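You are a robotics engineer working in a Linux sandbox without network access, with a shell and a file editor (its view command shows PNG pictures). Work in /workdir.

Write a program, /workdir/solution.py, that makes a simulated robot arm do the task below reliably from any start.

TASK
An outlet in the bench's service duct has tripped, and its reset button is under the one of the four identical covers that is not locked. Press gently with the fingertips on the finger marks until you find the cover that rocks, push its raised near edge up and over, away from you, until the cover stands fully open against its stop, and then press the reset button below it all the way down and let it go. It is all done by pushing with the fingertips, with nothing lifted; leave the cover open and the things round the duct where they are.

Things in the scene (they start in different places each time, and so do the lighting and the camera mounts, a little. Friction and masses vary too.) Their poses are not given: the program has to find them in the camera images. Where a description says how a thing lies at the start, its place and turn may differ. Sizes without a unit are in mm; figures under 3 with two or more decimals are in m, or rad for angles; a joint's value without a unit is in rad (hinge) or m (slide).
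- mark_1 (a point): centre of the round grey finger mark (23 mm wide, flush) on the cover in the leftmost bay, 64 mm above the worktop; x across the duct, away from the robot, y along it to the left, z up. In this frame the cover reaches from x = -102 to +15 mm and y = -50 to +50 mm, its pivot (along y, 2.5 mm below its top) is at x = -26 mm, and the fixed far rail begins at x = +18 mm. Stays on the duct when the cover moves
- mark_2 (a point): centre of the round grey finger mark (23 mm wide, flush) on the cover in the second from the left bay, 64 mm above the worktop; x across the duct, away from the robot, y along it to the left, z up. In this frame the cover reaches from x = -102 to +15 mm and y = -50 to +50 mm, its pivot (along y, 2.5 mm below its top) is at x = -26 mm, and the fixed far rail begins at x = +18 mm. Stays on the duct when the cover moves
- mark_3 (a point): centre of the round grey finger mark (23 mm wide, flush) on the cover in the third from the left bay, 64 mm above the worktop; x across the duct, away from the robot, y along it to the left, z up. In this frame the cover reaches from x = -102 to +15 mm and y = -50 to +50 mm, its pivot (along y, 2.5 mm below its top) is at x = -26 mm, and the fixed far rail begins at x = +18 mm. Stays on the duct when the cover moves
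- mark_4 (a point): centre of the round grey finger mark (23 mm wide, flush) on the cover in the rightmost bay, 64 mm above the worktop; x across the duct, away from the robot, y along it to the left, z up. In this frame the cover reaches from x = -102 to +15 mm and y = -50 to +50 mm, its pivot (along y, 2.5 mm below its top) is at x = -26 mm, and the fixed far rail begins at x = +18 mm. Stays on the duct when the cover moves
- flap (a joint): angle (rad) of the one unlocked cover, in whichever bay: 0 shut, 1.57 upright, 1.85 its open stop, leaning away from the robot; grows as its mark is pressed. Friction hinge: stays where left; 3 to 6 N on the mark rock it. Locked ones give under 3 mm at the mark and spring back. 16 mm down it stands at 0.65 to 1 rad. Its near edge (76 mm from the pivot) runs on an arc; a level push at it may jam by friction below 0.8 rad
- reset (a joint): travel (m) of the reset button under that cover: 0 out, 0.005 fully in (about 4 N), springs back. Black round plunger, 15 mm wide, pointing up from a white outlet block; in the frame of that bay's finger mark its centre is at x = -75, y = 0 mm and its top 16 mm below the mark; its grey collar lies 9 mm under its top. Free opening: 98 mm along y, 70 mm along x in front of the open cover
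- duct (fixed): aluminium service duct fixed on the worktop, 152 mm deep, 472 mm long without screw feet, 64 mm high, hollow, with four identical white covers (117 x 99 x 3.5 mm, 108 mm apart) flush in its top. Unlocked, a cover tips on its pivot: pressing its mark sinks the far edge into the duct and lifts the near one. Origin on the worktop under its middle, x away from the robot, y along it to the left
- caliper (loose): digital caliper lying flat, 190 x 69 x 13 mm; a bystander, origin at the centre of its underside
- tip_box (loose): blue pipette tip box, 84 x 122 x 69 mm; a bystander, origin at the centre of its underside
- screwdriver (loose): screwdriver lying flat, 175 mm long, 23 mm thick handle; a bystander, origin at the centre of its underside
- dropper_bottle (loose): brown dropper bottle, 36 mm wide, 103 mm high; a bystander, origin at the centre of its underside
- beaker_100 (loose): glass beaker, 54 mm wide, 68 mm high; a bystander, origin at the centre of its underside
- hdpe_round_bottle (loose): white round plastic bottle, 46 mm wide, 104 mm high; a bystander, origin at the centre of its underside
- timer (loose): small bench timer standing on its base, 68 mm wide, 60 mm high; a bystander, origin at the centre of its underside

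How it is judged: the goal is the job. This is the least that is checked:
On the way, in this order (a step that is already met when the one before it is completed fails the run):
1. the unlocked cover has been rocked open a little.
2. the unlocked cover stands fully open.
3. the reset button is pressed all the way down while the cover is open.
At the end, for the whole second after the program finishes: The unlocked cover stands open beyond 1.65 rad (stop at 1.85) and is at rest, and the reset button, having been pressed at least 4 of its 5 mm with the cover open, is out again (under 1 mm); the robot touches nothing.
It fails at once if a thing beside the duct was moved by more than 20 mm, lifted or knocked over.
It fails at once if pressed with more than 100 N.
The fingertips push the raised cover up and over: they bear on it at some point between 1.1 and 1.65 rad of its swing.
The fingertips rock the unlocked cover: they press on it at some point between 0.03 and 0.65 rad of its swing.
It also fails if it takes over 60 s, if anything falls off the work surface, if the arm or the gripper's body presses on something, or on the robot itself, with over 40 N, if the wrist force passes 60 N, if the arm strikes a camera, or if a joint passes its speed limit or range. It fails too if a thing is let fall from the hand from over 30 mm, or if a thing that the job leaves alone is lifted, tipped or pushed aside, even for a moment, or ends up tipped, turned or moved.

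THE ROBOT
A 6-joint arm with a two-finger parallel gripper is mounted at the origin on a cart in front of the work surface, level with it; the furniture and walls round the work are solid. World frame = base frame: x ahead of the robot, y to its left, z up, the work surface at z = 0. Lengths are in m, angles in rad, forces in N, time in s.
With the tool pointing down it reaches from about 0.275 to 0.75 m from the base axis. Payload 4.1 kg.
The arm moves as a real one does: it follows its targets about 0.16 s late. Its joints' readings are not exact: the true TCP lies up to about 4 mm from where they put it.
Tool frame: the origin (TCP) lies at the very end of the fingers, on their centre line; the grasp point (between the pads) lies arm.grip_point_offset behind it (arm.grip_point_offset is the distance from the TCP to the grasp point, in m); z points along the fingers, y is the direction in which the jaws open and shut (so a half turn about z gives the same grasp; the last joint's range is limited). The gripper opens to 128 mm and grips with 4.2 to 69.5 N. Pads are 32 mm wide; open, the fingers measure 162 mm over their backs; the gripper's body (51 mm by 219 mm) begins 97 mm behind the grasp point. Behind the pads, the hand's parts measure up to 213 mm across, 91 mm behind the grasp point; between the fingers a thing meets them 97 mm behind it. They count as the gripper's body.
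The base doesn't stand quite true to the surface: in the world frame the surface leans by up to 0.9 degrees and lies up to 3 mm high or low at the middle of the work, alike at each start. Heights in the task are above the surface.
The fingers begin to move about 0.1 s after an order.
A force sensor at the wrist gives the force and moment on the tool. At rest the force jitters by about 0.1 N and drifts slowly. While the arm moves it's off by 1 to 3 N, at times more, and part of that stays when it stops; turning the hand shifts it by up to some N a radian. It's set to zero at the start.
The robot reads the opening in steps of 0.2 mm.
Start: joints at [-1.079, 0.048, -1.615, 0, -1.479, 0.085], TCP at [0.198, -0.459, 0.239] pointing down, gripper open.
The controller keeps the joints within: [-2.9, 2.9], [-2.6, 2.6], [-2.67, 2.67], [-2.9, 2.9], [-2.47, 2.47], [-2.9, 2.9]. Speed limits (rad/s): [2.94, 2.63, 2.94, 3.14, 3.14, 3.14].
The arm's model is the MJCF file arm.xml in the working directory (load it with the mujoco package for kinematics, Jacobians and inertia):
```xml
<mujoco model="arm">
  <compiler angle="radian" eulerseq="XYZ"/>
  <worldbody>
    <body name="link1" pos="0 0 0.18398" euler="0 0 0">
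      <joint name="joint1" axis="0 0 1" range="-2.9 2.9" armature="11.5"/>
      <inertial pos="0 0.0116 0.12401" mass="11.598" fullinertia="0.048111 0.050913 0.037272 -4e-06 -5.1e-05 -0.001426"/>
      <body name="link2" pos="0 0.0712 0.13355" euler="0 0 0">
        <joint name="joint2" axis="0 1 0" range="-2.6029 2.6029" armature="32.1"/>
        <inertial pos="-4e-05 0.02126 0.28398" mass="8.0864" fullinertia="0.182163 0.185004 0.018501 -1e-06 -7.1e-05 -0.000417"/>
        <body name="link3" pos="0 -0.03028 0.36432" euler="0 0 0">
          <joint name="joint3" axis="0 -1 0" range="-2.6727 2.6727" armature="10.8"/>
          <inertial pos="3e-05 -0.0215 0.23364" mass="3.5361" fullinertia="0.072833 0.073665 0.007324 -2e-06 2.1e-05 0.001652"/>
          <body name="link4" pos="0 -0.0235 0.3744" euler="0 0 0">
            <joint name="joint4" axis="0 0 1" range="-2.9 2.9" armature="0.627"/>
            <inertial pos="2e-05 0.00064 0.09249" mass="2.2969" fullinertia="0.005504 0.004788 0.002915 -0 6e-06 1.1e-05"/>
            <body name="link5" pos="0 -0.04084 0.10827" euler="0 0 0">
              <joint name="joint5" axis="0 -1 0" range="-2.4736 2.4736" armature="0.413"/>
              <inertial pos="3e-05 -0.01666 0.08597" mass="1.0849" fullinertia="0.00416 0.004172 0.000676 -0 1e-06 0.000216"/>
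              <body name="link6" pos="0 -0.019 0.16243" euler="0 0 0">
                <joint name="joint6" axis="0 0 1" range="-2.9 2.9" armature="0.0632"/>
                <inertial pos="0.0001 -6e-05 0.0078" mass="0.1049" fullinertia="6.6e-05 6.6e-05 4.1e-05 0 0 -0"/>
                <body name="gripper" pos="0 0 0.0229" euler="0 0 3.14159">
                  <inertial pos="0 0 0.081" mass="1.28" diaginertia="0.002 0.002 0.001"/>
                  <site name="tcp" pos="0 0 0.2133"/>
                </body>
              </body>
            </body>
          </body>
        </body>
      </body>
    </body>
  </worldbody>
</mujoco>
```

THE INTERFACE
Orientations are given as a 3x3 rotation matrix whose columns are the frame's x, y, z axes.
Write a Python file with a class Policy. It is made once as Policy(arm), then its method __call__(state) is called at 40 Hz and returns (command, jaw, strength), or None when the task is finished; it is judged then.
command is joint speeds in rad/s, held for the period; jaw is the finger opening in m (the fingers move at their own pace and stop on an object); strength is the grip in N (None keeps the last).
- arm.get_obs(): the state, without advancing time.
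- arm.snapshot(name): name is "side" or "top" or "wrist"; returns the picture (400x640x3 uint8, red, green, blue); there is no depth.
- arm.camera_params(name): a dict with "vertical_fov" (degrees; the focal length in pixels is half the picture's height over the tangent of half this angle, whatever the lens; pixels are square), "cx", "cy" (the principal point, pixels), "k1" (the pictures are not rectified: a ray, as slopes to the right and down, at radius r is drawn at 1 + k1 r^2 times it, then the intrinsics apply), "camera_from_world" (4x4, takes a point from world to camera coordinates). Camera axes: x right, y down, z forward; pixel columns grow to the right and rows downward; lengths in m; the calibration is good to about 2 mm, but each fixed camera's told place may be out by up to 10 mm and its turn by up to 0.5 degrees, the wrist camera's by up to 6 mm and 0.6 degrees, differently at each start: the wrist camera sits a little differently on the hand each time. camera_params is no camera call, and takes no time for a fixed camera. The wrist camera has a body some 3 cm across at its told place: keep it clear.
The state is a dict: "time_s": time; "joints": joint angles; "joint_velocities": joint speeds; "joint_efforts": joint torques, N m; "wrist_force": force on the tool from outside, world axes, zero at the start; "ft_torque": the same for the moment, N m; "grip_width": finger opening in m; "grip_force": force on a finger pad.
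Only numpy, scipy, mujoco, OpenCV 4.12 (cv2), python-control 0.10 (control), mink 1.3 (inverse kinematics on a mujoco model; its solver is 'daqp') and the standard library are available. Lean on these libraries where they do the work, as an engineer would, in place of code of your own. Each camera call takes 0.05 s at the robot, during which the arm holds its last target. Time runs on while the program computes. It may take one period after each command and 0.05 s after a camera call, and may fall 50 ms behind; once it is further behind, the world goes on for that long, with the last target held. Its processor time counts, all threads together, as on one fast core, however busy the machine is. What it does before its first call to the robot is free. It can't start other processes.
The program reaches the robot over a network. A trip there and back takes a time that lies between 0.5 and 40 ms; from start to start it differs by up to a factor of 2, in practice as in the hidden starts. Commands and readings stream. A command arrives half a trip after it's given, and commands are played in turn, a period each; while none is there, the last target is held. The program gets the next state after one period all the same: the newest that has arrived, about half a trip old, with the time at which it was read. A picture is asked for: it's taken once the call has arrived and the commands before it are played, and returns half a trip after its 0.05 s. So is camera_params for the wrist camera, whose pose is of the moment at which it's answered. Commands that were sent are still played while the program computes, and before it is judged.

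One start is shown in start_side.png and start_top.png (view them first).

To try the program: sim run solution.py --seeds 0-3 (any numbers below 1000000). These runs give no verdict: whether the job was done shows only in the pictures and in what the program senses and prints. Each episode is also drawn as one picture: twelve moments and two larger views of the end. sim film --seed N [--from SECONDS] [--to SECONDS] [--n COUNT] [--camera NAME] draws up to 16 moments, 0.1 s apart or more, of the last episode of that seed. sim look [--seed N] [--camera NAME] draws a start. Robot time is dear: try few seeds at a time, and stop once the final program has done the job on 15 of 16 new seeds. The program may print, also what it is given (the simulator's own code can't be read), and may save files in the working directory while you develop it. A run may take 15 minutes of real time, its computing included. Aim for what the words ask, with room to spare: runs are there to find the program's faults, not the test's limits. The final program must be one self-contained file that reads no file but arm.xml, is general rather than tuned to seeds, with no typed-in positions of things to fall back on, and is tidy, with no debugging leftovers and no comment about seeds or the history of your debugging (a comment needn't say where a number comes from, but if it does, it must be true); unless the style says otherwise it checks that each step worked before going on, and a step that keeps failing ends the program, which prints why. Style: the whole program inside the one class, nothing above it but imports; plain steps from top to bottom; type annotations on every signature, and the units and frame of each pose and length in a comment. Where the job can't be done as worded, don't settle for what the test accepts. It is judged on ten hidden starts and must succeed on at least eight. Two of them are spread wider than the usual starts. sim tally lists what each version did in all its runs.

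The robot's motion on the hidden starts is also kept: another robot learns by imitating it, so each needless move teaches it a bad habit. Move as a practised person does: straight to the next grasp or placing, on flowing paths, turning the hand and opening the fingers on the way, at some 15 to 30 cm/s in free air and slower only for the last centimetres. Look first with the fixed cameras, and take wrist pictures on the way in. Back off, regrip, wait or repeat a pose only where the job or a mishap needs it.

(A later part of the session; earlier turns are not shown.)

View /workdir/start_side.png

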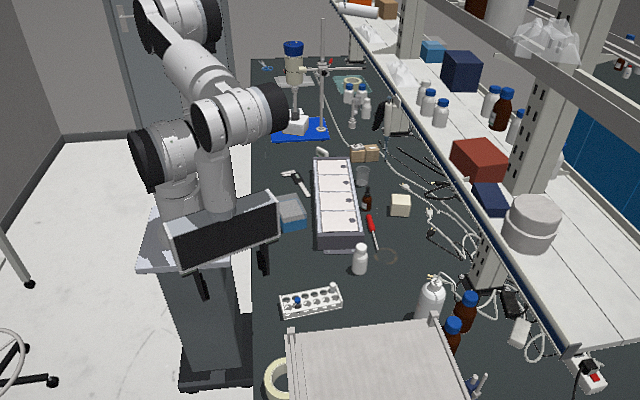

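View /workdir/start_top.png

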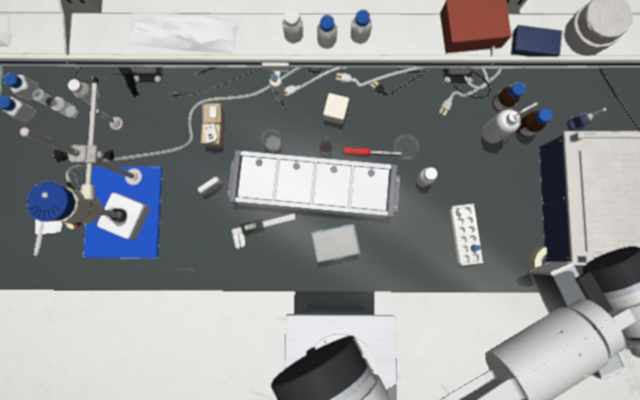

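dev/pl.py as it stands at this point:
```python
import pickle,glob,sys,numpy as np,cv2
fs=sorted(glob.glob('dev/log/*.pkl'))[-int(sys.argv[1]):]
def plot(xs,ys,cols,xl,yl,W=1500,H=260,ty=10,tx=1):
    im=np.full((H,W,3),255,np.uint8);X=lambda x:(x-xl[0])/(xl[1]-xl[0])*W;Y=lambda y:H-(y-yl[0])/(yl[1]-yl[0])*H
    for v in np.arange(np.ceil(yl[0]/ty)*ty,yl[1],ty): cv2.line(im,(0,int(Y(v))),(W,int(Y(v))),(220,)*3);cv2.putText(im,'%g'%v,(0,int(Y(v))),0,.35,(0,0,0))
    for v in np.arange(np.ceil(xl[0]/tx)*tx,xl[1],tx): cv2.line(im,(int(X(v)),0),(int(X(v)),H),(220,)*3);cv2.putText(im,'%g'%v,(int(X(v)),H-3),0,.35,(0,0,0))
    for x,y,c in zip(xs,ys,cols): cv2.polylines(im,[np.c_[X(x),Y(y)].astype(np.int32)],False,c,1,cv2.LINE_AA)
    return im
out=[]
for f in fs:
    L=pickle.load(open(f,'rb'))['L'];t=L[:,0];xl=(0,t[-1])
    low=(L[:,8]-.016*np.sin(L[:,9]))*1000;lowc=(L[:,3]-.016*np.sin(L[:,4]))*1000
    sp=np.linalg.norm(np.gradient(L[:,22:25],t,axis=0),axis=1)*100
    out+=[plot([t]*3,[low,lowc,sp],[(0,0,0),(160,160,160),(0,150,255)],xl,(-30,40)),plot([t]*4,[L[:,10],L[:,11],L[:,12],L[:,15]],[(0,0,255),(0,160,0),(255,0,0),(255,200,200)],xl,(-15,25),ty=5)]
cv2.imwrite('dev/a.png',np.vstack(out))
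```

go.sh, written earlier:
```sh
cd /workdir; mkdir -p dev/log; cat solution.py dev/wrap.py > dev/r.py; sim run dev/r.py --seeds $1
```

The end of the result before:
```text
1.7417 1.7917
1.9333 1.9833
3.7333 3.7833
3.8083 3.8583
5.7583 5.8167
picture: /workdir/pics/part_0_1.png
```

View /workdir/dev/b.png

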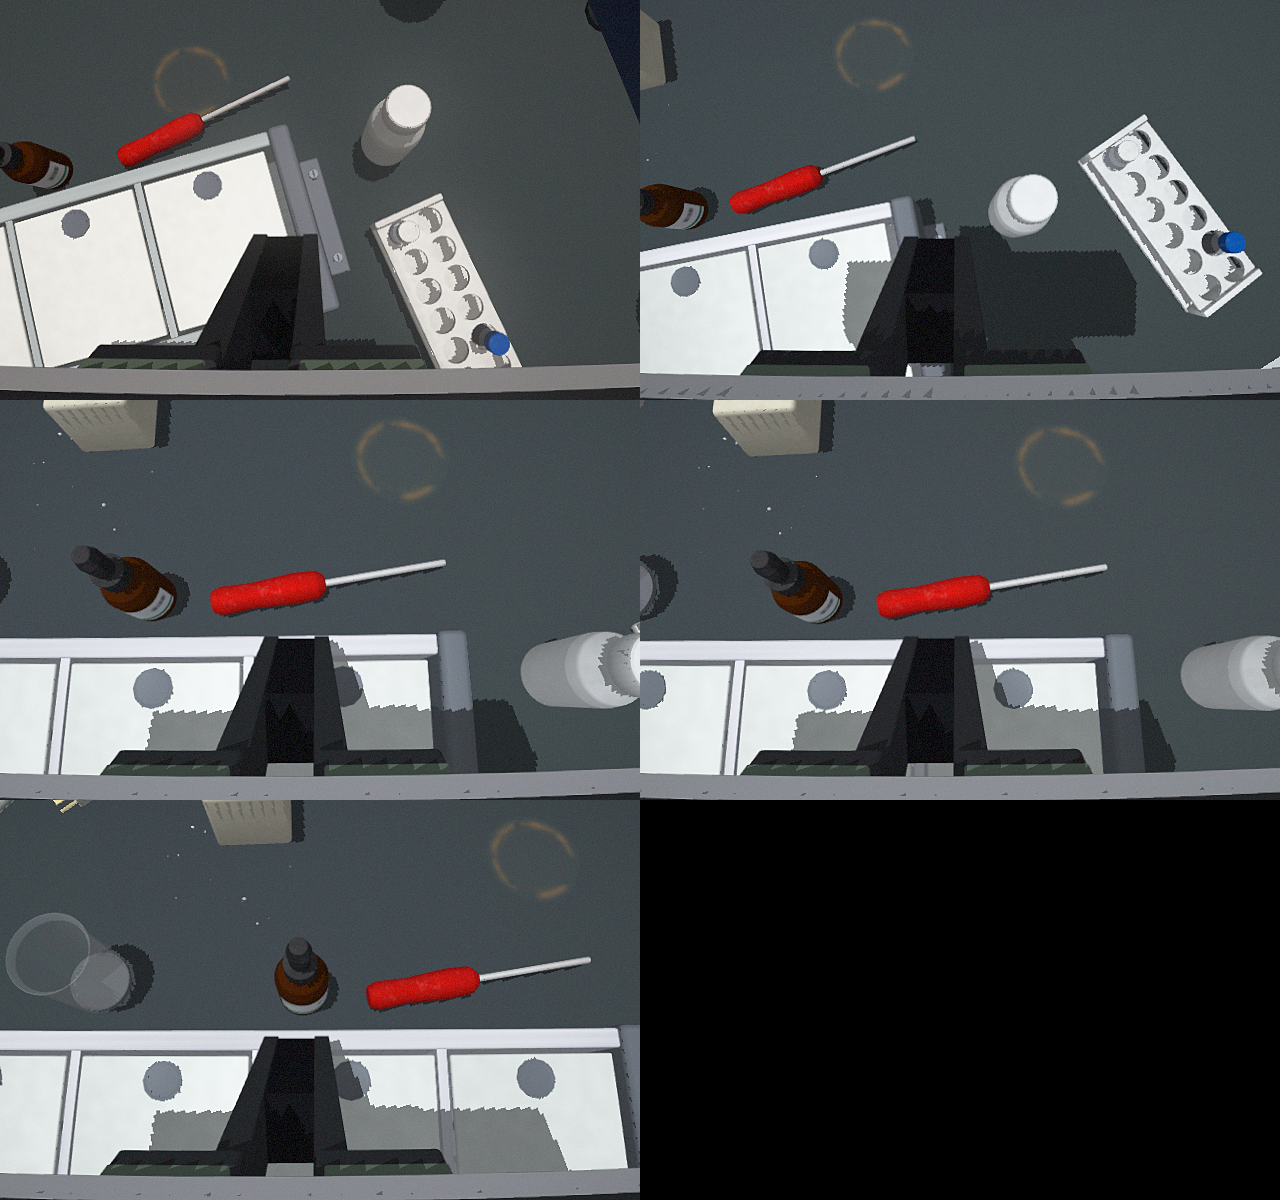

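```bash
cd /workdir; cat > solution.py <<'E'
from collections.abc import Generator, Iterator
from typing import Any

import cv2
import mink
import mujoco
import numpy as np
from scipy.interpolate import BSpline
from scipy.ndimage import map_coordinates
from scipy.optimize import minimize
from scipy.spatial.transform import Rotation


class Policy:
    """Finds the duct's unlocked cover, swings it open and presses the reset button under it.

    Frames: world is the robot's base; tool is at the TCP; duct has its origin midway along the row
    of finger marks, x across the duct away from the robot, y along it to the left, z up.
    A hand pose is (x, y, z, lean, turn): the TCP in the duct frame (m), the fingers' lean from
    straight down towards +x (rad), and the hand's turn about z (rad).
    A bay is named by the y of its mark (m, duct frame).
    Steps that move are generators: they yield joint speeds (rad/s) and return how they went.
    """

    PERIOD = 0.025  # s
    BAYS = (-0.162, -0.054, 0.054, 0.162)  # m, duct frame y, from right to left
    MARK_HEIGHT = 0.064  # m above the worktop
    MARK_RADIUS = 0.0115  # m
    PIVOT = (-0.026, -0.0025)  # m, duct frame (x, z)
    EDGE_RADIUS = 0.076  # m, from the pivot to a cover's near edge
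    BUTTON = (-0.075, -0.016)  # m, duct frame (x, z) of the button's top
    BUTTON_TRAVEL = 0.005  # m
    TIP = 0.016  # m, half the fingertips' width along tool x
    LEAN = 0.5  # rad; puts one edge of the fingertips on a mark and keeps the other above the far rail
    PRESS_X = -0.003  # m, duct frame: where that edge lands
    FAST = 0.28  # m/s, in free air
    CREEP = 0.01  # m/s, when feeling for something solid
    ACCELERATION = 0.7  # m/s^2

    def __init__(self, arm: Any) -> None:
        self.arm = arm
        model = mujoco.MjModel.from_xml_path("arm.xml")
        self.target = mink.Configuration(model)
        self.reading = mink.Configuration(model)
        self.task = mink.FrameTask("tcp", "site", position_cost=1.0, orientation_cost=0.3)
        self.limits = [mink.ConfigurationLimit(model, min_distance_from_limits=0.03),
                       mink.VelocityLimit(model, {f"joint{i}": 2.0 for i in range(1, 7)})]
        self.state = arm.get_obs()
        self.target.update(self.state["joints"])
        self.wrist = arm.camera_params("wrist")
        self.camera_from_tool = self.wrist["camera_from_world"] @ self._tcp(self.state["joints"])  # 4x4, m
        self.duct = np.zeros(4)  # m and rad, world: (x, y, z, yaw) of the duct frame
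        self.eased = np.zeros((2, 4))  # the same, smoothed once and twice
        self.pose = np.zeros(5)  # hand pose last commanded
        self.speed = 0.0  # m/s along the path, last commanded
        self.forces: list[np.ndarray] = []  # N, world axes, one for each period
        self.zero = np.zeros(3)  # N, world axes: the reading with nothing touched
        self.steps = self._job()

    def __call__(self, state: dict[str, Any]) -> tuple[np.ndarray, float, float] | None:
        self.state = state
        self.forces.append(state["wrist_force"])
        try:
            return next(self.steps), 0.0, 30.0  # the jaws shut on the way in and stay shut
        except StopIteration as end:
            print(end.value)
            return None

    # ---- The job ----

    def _job(self) -> Generator[np.ndarray, None, str]:
        if not self._find_duct():
            return "Stopped: the top camera does not show the duct."
        if not self._calibrate_wrist():
            return "Stopped: the wrist camera does not show the fingers."
        if not (yield from self._fly_in(self.BAYS[0])):
            return "Stopped: the wrist camera does not show the finger marks."

        # Each mark in turn; should none give, back along the row a little more firmly (N).
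        presses = [(bay, 9.5) for bay in self.BAYS] + [(bay, 16.0) for bay in self.BAYS[::-1]]
        for count, (bay, firmness) in enumerate(presses):
            if count > 0:
                yield from self._hop(bay)
            if (yield from self._rock(bay, firmness)):
                break
        else:
            yield from self._withdraw()
            return "Stopped: none of the covers rocks."

        for _ in range(3):
            angle = yield from self._swing(bay)
            if angle is None:  # the fingers passed over the cover, so it lies low
                yield from self._hop(bay)
                yield from self._rock(bay, 16.0)
            elif angle > 1.72:
                break
        else:
            yield from self._withdraw()
            return "Stopped: the cover does not reach its open stop."

        for firmness in (8.0, 14.0):  # N
            pressed = yield from self._press_button(bay, firmness)
            yield from self._withdraw()
            if pressed:
                return "Done: the cover stands open and the reset button has been pressed."
        return "Stopped: the reset button was not felt to go all the way down."

    def _fly_in(self, bay: float) -> Generator[np.ndarray, None, bool]:
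        """Comes down to just over the bay's mark, sighting the marks on the way; False if they aren't seen."""
        goal = self._on_mark(self.PRESS_X, bay, 0.003)
        path = self._glide([self._on_mark(self.PRESS_X, bay, 0.12), goal], self.FAST, self.CREEP)
        for speeds in path:
            yield speeds
            if np.linalg.norm(self._hand()[:3, 3] - goal[:3]) < 0.12:
                break
        if self._look():
            yield from path
            return True
        for height in (0.08, 0.05):  # m, duct frame: clear views from between two marks
            yield from self._glide([self._on_mark(0.0, bay + 0.054, height)], self.FAST, 0.0)
            yield from self._hold(0.2)
            if self._look():
                yield from self._hop(bay)
                return True
        return False

    def _hop(self, bay: float) -> Iterator[np.ndarray]:
        """Arcs to just over the bay's mark, sighting the marks again when the fingers pass between two."""
        top = self._on_mark(self.PRESS_X, bay, 0.035)
        lift = np.array([*self.pose[:2], max(self.pose[2], top[2]), *self.pose[3:]])
        look = abs(self.pose[1] - bay) > 0.08
        for speeds in self._glide([lift, top, self._on_mark(self.PRESS_X, bay, 0.003)], self.FAST, self.CREEP):
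            yield speeds
            if look and abs(self._hand()[1, 3] - bay) < 0.06:
                self._look()
                look = False

    def _rock(self, bay: float, firmness: float) -> Generator[np.ndarray, None, bool]:
        """Presses the mark with up to firmness (N); True if it sank, which leaves the cover at about 0.65 rad."""
        self._tare()
        surface = 0.003  # m, duct frame z: the last height at which nothing was felt
        for speeds in self._glide([self._on_mark(self.PRESS_X, bay, -0.011)], self.CREEP, self.CREEP):
            yield speeds
            height = (self._hand() @ [-self.TIP, 0, 0, 1])[2]  # m, duct frame z of the fingertips' lower edge
            if self._force()[2] > firmness:
                return False
            if self._force()[2] < 2.0:
                surface = np.clip(height, -0.004, 0.003)
            elif height < surface - 0.003:
                break
        self.duct[2] += surface
        self.eased[:, 2] += surface
        self.pose[2] -= surface
        return (yield from self._push([self._on_mark(-0.009, bay, -0.0125)], 0.03, 0.0, firmness + 8.0))

    def _swing(self, bay: float) -> Generator[np.ndarray, None, float | None]:
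        """Goes round behind the raised edge and pushes it over; the angle (rad) at which it stopped, if it did."""
        start = self._at_edge(bay, 0.5)
        behind = start + [-0.012, 0, 0, 0, 0]
        if self.pose[3] > 0:  # from the mark, over the edge, bringing the hand upright
            over = [self.pose + [0, 0, 0.035, 0, 0], np.array([-0.015, bay, 0.085, self.LEAN / 2, 0])]
        else:  # back from a push that stuck
            over = []
        over.append(np.array([behind[0], bay, 0.085 if over else self.pose[2], 0, 0]))
        yield from self._glide([*over, behind + [-0.004, 0, 0.02, 0, 0], behind], self.FAST, 0.05)

        self._tare()
        arc = [self._at_edge(bay, angle) for angle in np.linspace(0.5, 1.78, 12)]
        if (yield from self._push([behind + [0.003, 0, -0.004, 0, 0], *arc], 0.1, self.CREEP, 20.0)):
            if (yield from self._push([self._at_edge(bay, 2.05)], self.CREEP, 0.0, 7.0)):
                return None
        x, _, z, _ = self._hand() @ [self.TIP, 0, 0, 1]  # m, duct frame: the fingertips' leading edge
        return float(np.arctan2(z - self.PIVOT[1], self.PIVOT[0] - x))

    def _press_button(self, bay: float, firmness: float) -> Generator[np.ndarray, None, bool]:
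        """Presses down with up to firmness (N); True if the fingers stopped where the button's travel ends."""
        x, top = self.BUTTON  # m, duct frame
        way = [np.array([x, bay, z, 0, 0]) for z in (self.pose[2] + 0.005, top + 0.03, top + 0.002)]
        yield from self._glide(way, self.FAST, self.CREEP)
        self._tare()
        if (yield from self._push([np.array([x, bay, top - 0.012, 0, 0])], self.CREEP, 0.0, firmness)):
            return False
        return self.BUTTON_TRAVEL - 0.0015 < top - self._hand()[2, 3] < self.BUTTON_TRAVEL + 0.004

    def _withdraw(self) -> Iterator[np.ndarray]:
        yield from self._glide([self.pose + [0, 0, 0.08, 0, 0]], self.FAST, 0.0)

    # ---- Hand poses ----

    def _on_mark(self, x: float, y: float, z: float) -> np.ndarray:
        """Leaning hand pose with the fingertips' lower edge at (x, y, z) (m, duct frame)."""
        return np.array([x + self.TIP * np.cos(self.LEAN), y, z + self.TIP * np.sin(self.LEAN), self.LEAN, 0.0])

    def _at_edge(self, bay: float, angle: float) -> np.ndarray:
        """Upright hand pose with the fingertips against the near edge of a cover standing at angle (rad)."""
        # m that the fingertips reach down past the edge. It shrinks, so that friction lifts the edge and can't jam it.
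        overlap = np.interp(angle, [0.5, 1.2], [0.020, 0.011])
        radius = self.EDGE_RADIUS - (overlap if angle > np.pi / 2 else 0.0)  # m, from the pivot to the contact
        x = self.PIVOT[0] - radius * np.cos(angle) - self.TIP
        return np.array([x, bay, self.PIVOT[1] + self.EDGE_RADIUS * np.sin(angle) - overlap, 0.0, 0.0])

    # ---- Motion and touch ----

    def _glide(self, points: list[np.ndarray], top_speed: float, end_speed: float) -> Iterator[np.ndarray]:
        """Follows a spline from the present hand pose, past the given ones, to the last (speeds in m/s)."""
        control = np.array([self.pose, *points])
        degree = min(3, len(points))
        knots = np.r_[np.zeros(degree), np.linspace(0, 1, len(control) - degree + 1), np.ones(degree)]
        poses = BSpline(knots, control, degree)(np.linspace(0, 1, 150))
        chords = np.diff(poses, axis=0) * [1, 1, 1, 0.2, 0.1]  # m; turning counts as travel too
        lengths = np.linalg.norm(chords, axis=1) + 1e-9  # m
        travel = np.r_[0.0, np.cumsum(lengths)]  # m
        curvature = np.linalg.norm(np.diff(chords / lengths[:, None], axis=0), axis=1) / lengths[1:] + 1e-6  # 1/m
        squares = np.r_[self.speed ** 2, np.minimum(top_speed ** 2, self.ACCELERATION / curvature), end_speed ** 2]
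        speed = np.sqrt((squares + 2 * self.ACCELERATION * np.abs(travel[:, None] - travel)).min(axis=1))  # m/s
        times = np.r_[0.0, np.cumsum(2 * lengths / (speed[:-1] + speed[1:]))]  # s
        for t in np.linspace(0, times[-1], max(1, round(times[-1] / self.PERIOD)) + 1)[1:]:
            self.speed = np.interp(t, times, speed)
            self.pose = np.array([np.interp(t, times, column) for column in poses.T])
            yield self._command()

    def _push(self, points: list[np.ndarray], top_speed: float, end_speed: float,
              limit: float) -> Generator[np.ndarray, None, bool]:
        """Glides until the force passes limit (N); True if the path's end came first."""
        for speeds in self._glide(points, top_speed, end_speed):
            yield speeds
            if np.linalg.norm(self._force()) > limit:
                return False
        return True

    def _hold(self, seconds: float) -> Iterator[np.ndarray]:
        for _ in range(round(seconds / self.PERIOD)):
            yield self._command()

    def _command(self) -> np.ndarray:
        """Joint speeds (rad/s) to the present hand pose, easing in any new sighting of the duct."""
        self.eased[0] += 0.3 * (self.duct - self.eased[0])
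        self.eased[1] += 0.3 * (self.eased[0] - self.eased[1])
        hand = np.eye(4)  # m, duct from tool
        hand[:3, :3] = Rotation.from_euler("ZYX", [self.pose[4], -self.pose[3], np.pi]).as_matrix()
        hand[:3, 3] = self.pose[:3]
        self.task.set_target(mink.SE3.from_matrix(self._frame(self.eased[1]) @ hand))
        speeds = mink.solve_ik(self.target, [self.task], self.PERIOD, "daqp", damping=1e-6, limits=self.limits)
        self.target.integrate_inplace(speeds, self.PERIOD)
        return speeds

    @staticmethod
    def _frame(place: np.ndarray) -> np.ndarray:
        """The transform (4x4, m) that turns about z by place[3] (rad) and shifts by place[:3] (m)."""
        frame = np.eye(4)
        frame[:3, :3] = Rotation.from_euler("z", place[3]).as_matrix()
        frame[:3, 3] = place[:3]
        return frame

    def _tcp(self, joints: np.ndarray) -> np.ndarray:
        """World from tool (4x4, m) at these joint angles (rad)."""
        self.reading.update(joints)
        return self.reading.get_transform_frame_to_world("tcp", "site").as_matrix()

    def _hand(self) -> np.ndarray:
        """Duct from tool (4x4, m), as the joints now read."""
        return np.linalg.inv(self._frame(self.duct)) @ self._tcp(self.state["joints"])

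    def _tare(self) -> None:
        self.zero = np.median(self.forces[-24:], axis=0)

    def _force(self) -> np.ndarray:
        """Force on the fingertips (N, world axes)."""
        return np.mean(self.forces[-2:], axis=0) - self.zero

    # ---- Vision ----

    @staticmethod
    def _lens(params: dict[str, Any]) -> tuple[np.ndarray, np.ndarray]:
        """OpenCV's camera matrix (pixels) and distortion coefficients."""
        focal = 200.0 / np.tan(np.radians(params["vertical_fov"]) / 2)
        return (np.array([[focal, 0, params["cx"]], [0, focal, params["cy"]], [0, 0, 1.0]]),
                np.array([params["k1"], 0.0, 0.0, 0.0]))

    def _picture(self, camera: str) -> np.ndarray:
        """Log brightness, in which an edge is as strong in shadow as in light."""
        return np.log(cv2.cvtColor(self.arm.snapshot(camera), cv2.COLOR_RGB2GRAY).astype(np.float32) + 10.0)

    def _flatten(self, picture: np.ndarray, params: dict[str, Any], camera_from_frame: np.ndarray,
                 corner: np.ndarray, size: tuple[int, int], step: float) -> np.ndarray:
        """Map of a frame's plane z = 0: columns along x and rows along y from corner, step apart (m, that frame)."""
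        frame_from_map = np.array([[step, 0, corner[0]], [0, step, corner[1]], [0, 0, 0], [0, 0, 1]])
        map_from_camera = np.linalg.inv(camera_from_frame[:3] @ frame_from_map)
        maps = cv2.initUndistortRectifyMap(*self._lens(params), None, map_from_camera, size, cv2.CV_32FC1)
        return cv2.remap(picture, *maps, cv2.INTER_LINEAR, borderValue=float(np.median(picture[::8, ::8])))

    def _find_duct(self) -> bool:
        """Matches a drawing of the duct's top, at each turn, to the top camera's map of the bench."""
        params = self.arm.camera_params("top")
        step, half = 0.004, 70  # m between map pixels; pixels from the drawing's middle to its border
        corner = np.array([0.05, -0.65])  # m, world
        camera_from_plane = params["camera_from_world"] @ self._frame(np.array([0, 0, self.MARK_HEIGHT, 0]))  # m
        bench = self._flatten(self._picture("top"), params, camera_from_plane, corner, (240, 340), step)
        bench -= cv2.GaussianBlur(bench, (0, 0), 6)
        v, u = np.mgrid[-half:half + 1, -half:half + 1] * step  # m, world axes, from the duct frame's origin
        matches = []
        for yaw in np.arange(-0.8, 0.8, 0.02):  # rad, world
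            x, y = u * np.cos(yaw) + v * np.sin(yaw), v * np.cos(yaw) - u * np.sin(yaw)  # m, duct frame
            inside = np.minimum(0.076 - np.abs(x + 0.0435), 0.214 - np.abs(y))  # m within the bright covers and rails
            off_mark = np.hypot(x, np.abs(np.abs(y) - 0.108) - 0.054) - self.MARK_RADIUS  # m outside the nearest mark
            drawing = np.float32(np.clip(inside / step, -0.5, 0.5) + 0.5 * np.clip(off_mark / step, -0.5, 0.5))
            drawing -= cv2.GaussianBlur(drawing, (0, 0), 6)
            _, score, _, at = cv2.minMaxLoc(cv2.matchTemplate(bench, drawing, cv2.TM_CCORR))
            matches.append((score / np.sum(drawing ** 2), *(corner + step * np.add(at, half)), self.MARK_HEIGHT, yaw))
        score, *place = max(matches)
        self.duct[:] = self.eased[:] = place
        hand = self._hand()
        self.pose = np.array([*hand[:3, 3], 0.0, np.arctan2(hand[1, 0], hand[0, 0])])
        return score > 0.3

    def _calibrate_wrist(self) -> bool:
        """Corrects the wrist camera's told pose by fitting the open fingers' outline in its picture."""
        picture = cv2.GaussianBlur(self._picture("wrist"), (0, 0), 1.0)
        matrix, distortion = self._lens(self.wrist)
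        # mm, tool axes from the middle of a pad's end: a finger's back, its tip, the pad's groove and its rim
        outline = np.array([[15.6, 17.2, -60], [15.6, 15.9, 0], [15.6, 9, 0], [14.8, 9, -1], [14.8, 0, -1],
                            [10.7, 0, -1], [0, 6, -1], [-10.7, 0, -1], [-14.8, 0, -1], [-14.8, 0, -40]])
        finger = outline / 1000 + [0, self.state["grip_width"] / 2 - 0.0002, 0]  # m, tool frame
        told = self.camera_from_tool
        fingers = np.array([finger, finger[::-1] * [1, -1, 1]]) @ told[:3, :3].T + told[:3, 3]  # m, camera frame
        points = np.linspace(fingers[:, :-1], fingers[:, 1:], 8)  # m, camera frame, along each edge

        def pixels(p: np.ndarray) -> np.ndarray:
            slopes = p[..., :2] / p[..., 2:]
            return slopes * (1 + distortion[0] * (slopes ** 2).sum(-1, keepdims=True)) * matrix[0, 0] + matrix[:2, 2]

        along = (pixels(points[2:]) - pixels(points[:-2])).reshape(-1, 2)
        outward = along[:, ::-1] * [-1, 1] / np.linalg.norm(along, axis=1, keepdims=True)
        points = points[1:-1].reshape(-1, 3)

        def contrast(p: np.ndarray) -> np.ndarray:
            outer, inner = (map_coordinates(picture.T, np.moveaxis(pixels(p) + side * outward, -1, 0),
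                                            order=1, mode="nearest") for side in (1, -1))
            return np.arcsinh((outer - inner) / 0.05).mean(-1)

        def misfit(change: np.ndarray) -> float:
            moved = self._frame(change)
            return -contrast(points @ moved[:3, :3].T + moved[:3, 3])

        shifts = np.mgrid[-10:11, -10:11, -8:9:2].reshape(3, -1).T / 1000  # m, camera frame
        start = np.append(shifts[contrast(points + shifts[:, None]).argmax()], 0.0)  # with a roll (rad)
        simplex = start + np.eye(5, 4) * [0.001, 0.001, 0.001, 0.01]
        fit = minimize(misfit, start, method="Nelder-Mead", options={"initial_simplex": simplex, "xatol": 1e-4})
        self.camera_from_tool = self._frame(fit.x) @ told
        return -fit.fun > 1.5

    def _look(self) -> bool:
        """Places the duct anew from a wrist picture; False if it doesn't show two marks rightly spaced."""
        picture = self._picture("wrist")
        state = self.arm.get_obs()
        joints = state["joints"] - 0.05 * state["joint_velocities"]  # rad, when the camera call began
        camera_from_duct = self.camera_from_tool @ np.linalg.inv(self._tcp(joints)) @ self._frame(self.duct)  # m
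        seen = {bay: mark for bay in self.BAYS if (mark := self._find_mark(picture, camera_from_duct, bay)) is not None}
        if len(seen) < 2:
            return False
        along, origin = np.polyfit(list(seen), list(seen.values()), 1)
        scale = np.linalg.norm(along)  # the marks' known spacing tells how far off their plane is
        if abs(scale - 1) > 0.07 or abs(along[0]) > 0.07:
            return False
        eye = np.linalg.inv(camera_from_duct)[:, 3]  # m, duct frame
        origin = self._frame(self.duct) @ (eye + (np.r_[origin, 0, 1] - eye) / scale)  # m, world
        self.duct = np.r_[origin[:3], self.duct[3] + np.arctan2(-along[0], along[1])]
        return True

    def _find_mark(self, picture: np.ndarray, camera_from_duct: np.ndarray, bay: float) -> np.ndarray | None:
        """Where the ray to the bay's mark meets the plane z = 0 (m, duct frame x and y), if the whole mark shows."""
        step, half, rim = 0.001, 50, 14  # m between map pixels; half the map's and the ring's width in pixels
        corner = np.array([0.0, bay]) - half * step  # m, duct frame
        flat = self._flatten(picture, self.wrist, camera_from_duct, corner, (2 * half + 1, 2 * half + 1), step)
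        gy, gx = np.gradient(cv2.GaussianBlur(flat, (0, 0), 0.8))
        gx, gy = np.array([gx, gy]) / (np.hypot(gx, gy) + 0.015)
        v, u = np.mgrid[-rim:rim + 1, -rim:rim + 1]
        radius = np.maximum(np.hypot(u, v), 1.0)
        ring = np.exp(-(radius - self.MARK_RADIUS / step) ** 2)
        ring /= ring.sum()
        # Round a dark disc the brightness rises outwards on all sides; at a straight edge, to one side only.
        outwards = cv2.filter2D(gx, -1, ring * u / radius) + cv2.filter2D(gy, -1, ring * v / radius)
        score = (outwards - np.hypot(cv2.filter2D(gx, -1, ring), cv2.filter2D(gy, -1, ring)))[rim:-rim, rim:-rim]
        if score.max() < 0.55:
            return None
        peak = cv2.moments(np.maximum(score - 0.8 * score.max(), 0))
        return corner + step * (rim + np.array([peak["m10"], peak["m01"]]) / peak["m00"])
E
cat > dev/wrap.py <<'E'


import pickle, time as _t
_P = Policy
class Policy(_P):
    def __init__(s, arm):
        s.L=[]; s.pics=[]; s.ev=[]; s.msg=[]
        outer=s
        class A:
            def __getattr__(a,n): return getattr(arm,n)
            def snapshot(a,c):
                o=arm.get_obs(); im=arm.snapshot(c); outer.pics.append(dict(c=c,im=im,a=o,b=arm.get_obs(),n=len(outer.L),duct=outer.duct.copy())); return im
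        super().__init__(A())
        for n in ('_fly_in','_rock','_swing','_press_button'):
            def mk(f,n):
                def g(*a):
                    t=s.state['time_s']; k=len(s.forces); z=s.duct[2]; r=yield from f(*a); s.ev.append((n,k,len(s.forces),r))
                    h=s._hand()[:3,3]*1000
                    s.msg.append('%s@%.1f->%s'%(n,s.state['time_s'],round(r,3) if type(r)==float else r)+('' if n=='_fly_in' else ' (x%.1f z%.1f dz%.1f)'%(h[0],h[2],(s.duct[2]-z)*1000))); return r
                return g
            setattr(s,n,mk(getattr(s,n),n))
    def _find_mark(s,*a):
        r=super()._find_mark(*a); s.nm+=r is not None; return r
    def _look(s):
        s.nm=0; o=s.duct.copy(); r=super()._look(); s.msg.append('look %s n%d %s'%(r,s.nm,np.round((s.duct-o)*1000,1))); return r
    def __call__(s,st):
        r=super().__call__(st)
        T=s._hand(); R=s._frame(s.duct)[:3,:3]
        s.L.append(np.r_[st['time_s'],s.pose,T[:3,3],np.arcsin(T[0,2]),st['wrist_force']@R,s.zero@R,st['joints'],s._tcp(st['joints'])[:3,3]])
        if r is None:
            pickle.dump(dict(L=np.array(s.L),pics=s.pics,ev=s.ev,cft=s.camera_from_tool,wrist=s.wrist,duct=s.duct),open('/workdir/dev/log/%d_%d.pkl'%(_t.time(),s.duct[0]*1e4),'wb'))
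            print(np.round(s.duct,4)); print('\n'.join(s.msg))
        return r
E
bash dev/go.sh 2-5; python dev/pl.py 3
```

View /workdir/dev/a.png

```text
seed 2: ran (12.92 s, 0.14 s of it while the program computed)
  peaks (forces smoothed over 0.04 s; joint_speed as a share of its limit): {'wrist_N': 20.73, 'joint_speed': 0.38}
  printed:
    Done: the cover stands open and the reset button has been pressed.
    [0.5507 0.1126 0.0671 0.3698]
    look True n2 [-12.1  -2.8   2.5  14.8]
    _fly_in@3.1->True
    _rock@3.8->False (x12.4 z7.2 dz0.0)
    look True n3 [ 0.8  1.3  1.2 -5. ]
    _rock@6.0->True (x9.3 z-1.0 dz-0.6)
    _swing@9.2->1.835 (x-24.8 z61.1 dz0.0)
    _press_button@11.0->True (x-73.4 z-21.7 dz0.0)
seed 3: ran (14.4 s, 0.08 s of it while the program computed)
  peaks (forces smoothed over 0.04 s; joint_speed as a share of its limit): {'wrist_N': 22.11, 'joint_speed': 0.4}
  printed:
    Done: the cover stands open and the reset button has been pressed.
    [ 0.5781  0.0815  0.0683 -0.0054]
    look True n2 [-2.9  7.8  2.3 15.2]
    _fly_in@2.8->True
    _rock@3.5->False (x12.8 z6.8 dz0.0)
    look True n2 [1.5 0.  2.  1.1]
    _rock@5.2->False (x12.2 z5.8 dz0.0)
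    look True n3 [ 1.5 -0.2  0.6 -1.7]
    _rock@7.4->True (x9.1 z-1.2 dz-0.5)
    _swing@10.6->1.833 (x-24.9 z61.1 dz0.0)
    _press_button@12.4->True (x-73.6 z-22.0 dz0.0)
seed 4: ran (12.77 s, 0.08 s of it while the program computed)
  peaks (forces smoothed over 0.04 s; joint_speed as a share of its limit): {'wrist_N': 22.14, 'joint_speed': 0.42}
  printed:
    Done: the cover stands open and the reset button has been pressed.
    [0.5778 0.141  0.0682 0.069 ]
    look True n2 [ 6.8  0.7  1.6 16.5]
    _fly_in@3.0->True
    _rock@3.6->False (x12.9 z7.9 dz0.0)
    look True n3 [ 1.  -1.7  3.  -7.5]
    _rock@5.8->True (x9.3 z-0.8 dz-0.5)
    _swing@8.9->1.834 (x-24.8 z61.1 dz0.0)
    _press_button@10.8->True (x-73.5 z-22.2 dz0.0)
seed 5: ran (16.32 s, 0.15 s of it while the program computed)
  peaks (forces smoothed over 0.04 s; joint_speed as a share of its limit): {'wrist_N': 21.62, 'joint_speed': 0.39}
  printed:
    Done: the cover stands open and the reset button has been pressed.
    [0.5403 0.1378 0.0691 0.2261]
    look True n2 [-1.3 -1.1  2.6 10.5]
    _fly_in@3.0->True
    _rock@3.8->False (x12.7 z6.8 dz0.0)
    look True n3 [ 1.6  0.4  1.2 -2.2]
    _rock@5.4->False (x12.3 z6.2 dz0.0)
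    look True n4 [ 1.3  0.3  0.7 -2.2]
    _rock@7.1->False (x12.3 z6.4 dz0.0)
    look True n3 [ 0.8  0.1  1.2 -0. ]
    _rock@9.3->True (x9.0 z-1.1 dz-0.7)
    _swing@12.5->1.832 (x-25.0 z61.0 dz0.0)
    _press_button@14.4->True (x-73.7 z-22.5 dz0.0)
seed 2 drawn, picture: /workdir/pics/film_10_2.png
seed 3 drawn, picture: /workdir/pics/film_10_3.png
seed 4 drawn, picture: /workdir/pics/film_10_4.png
seed 5 drawn, picture: /workdir/pics/film_10_5.png
4 run
```

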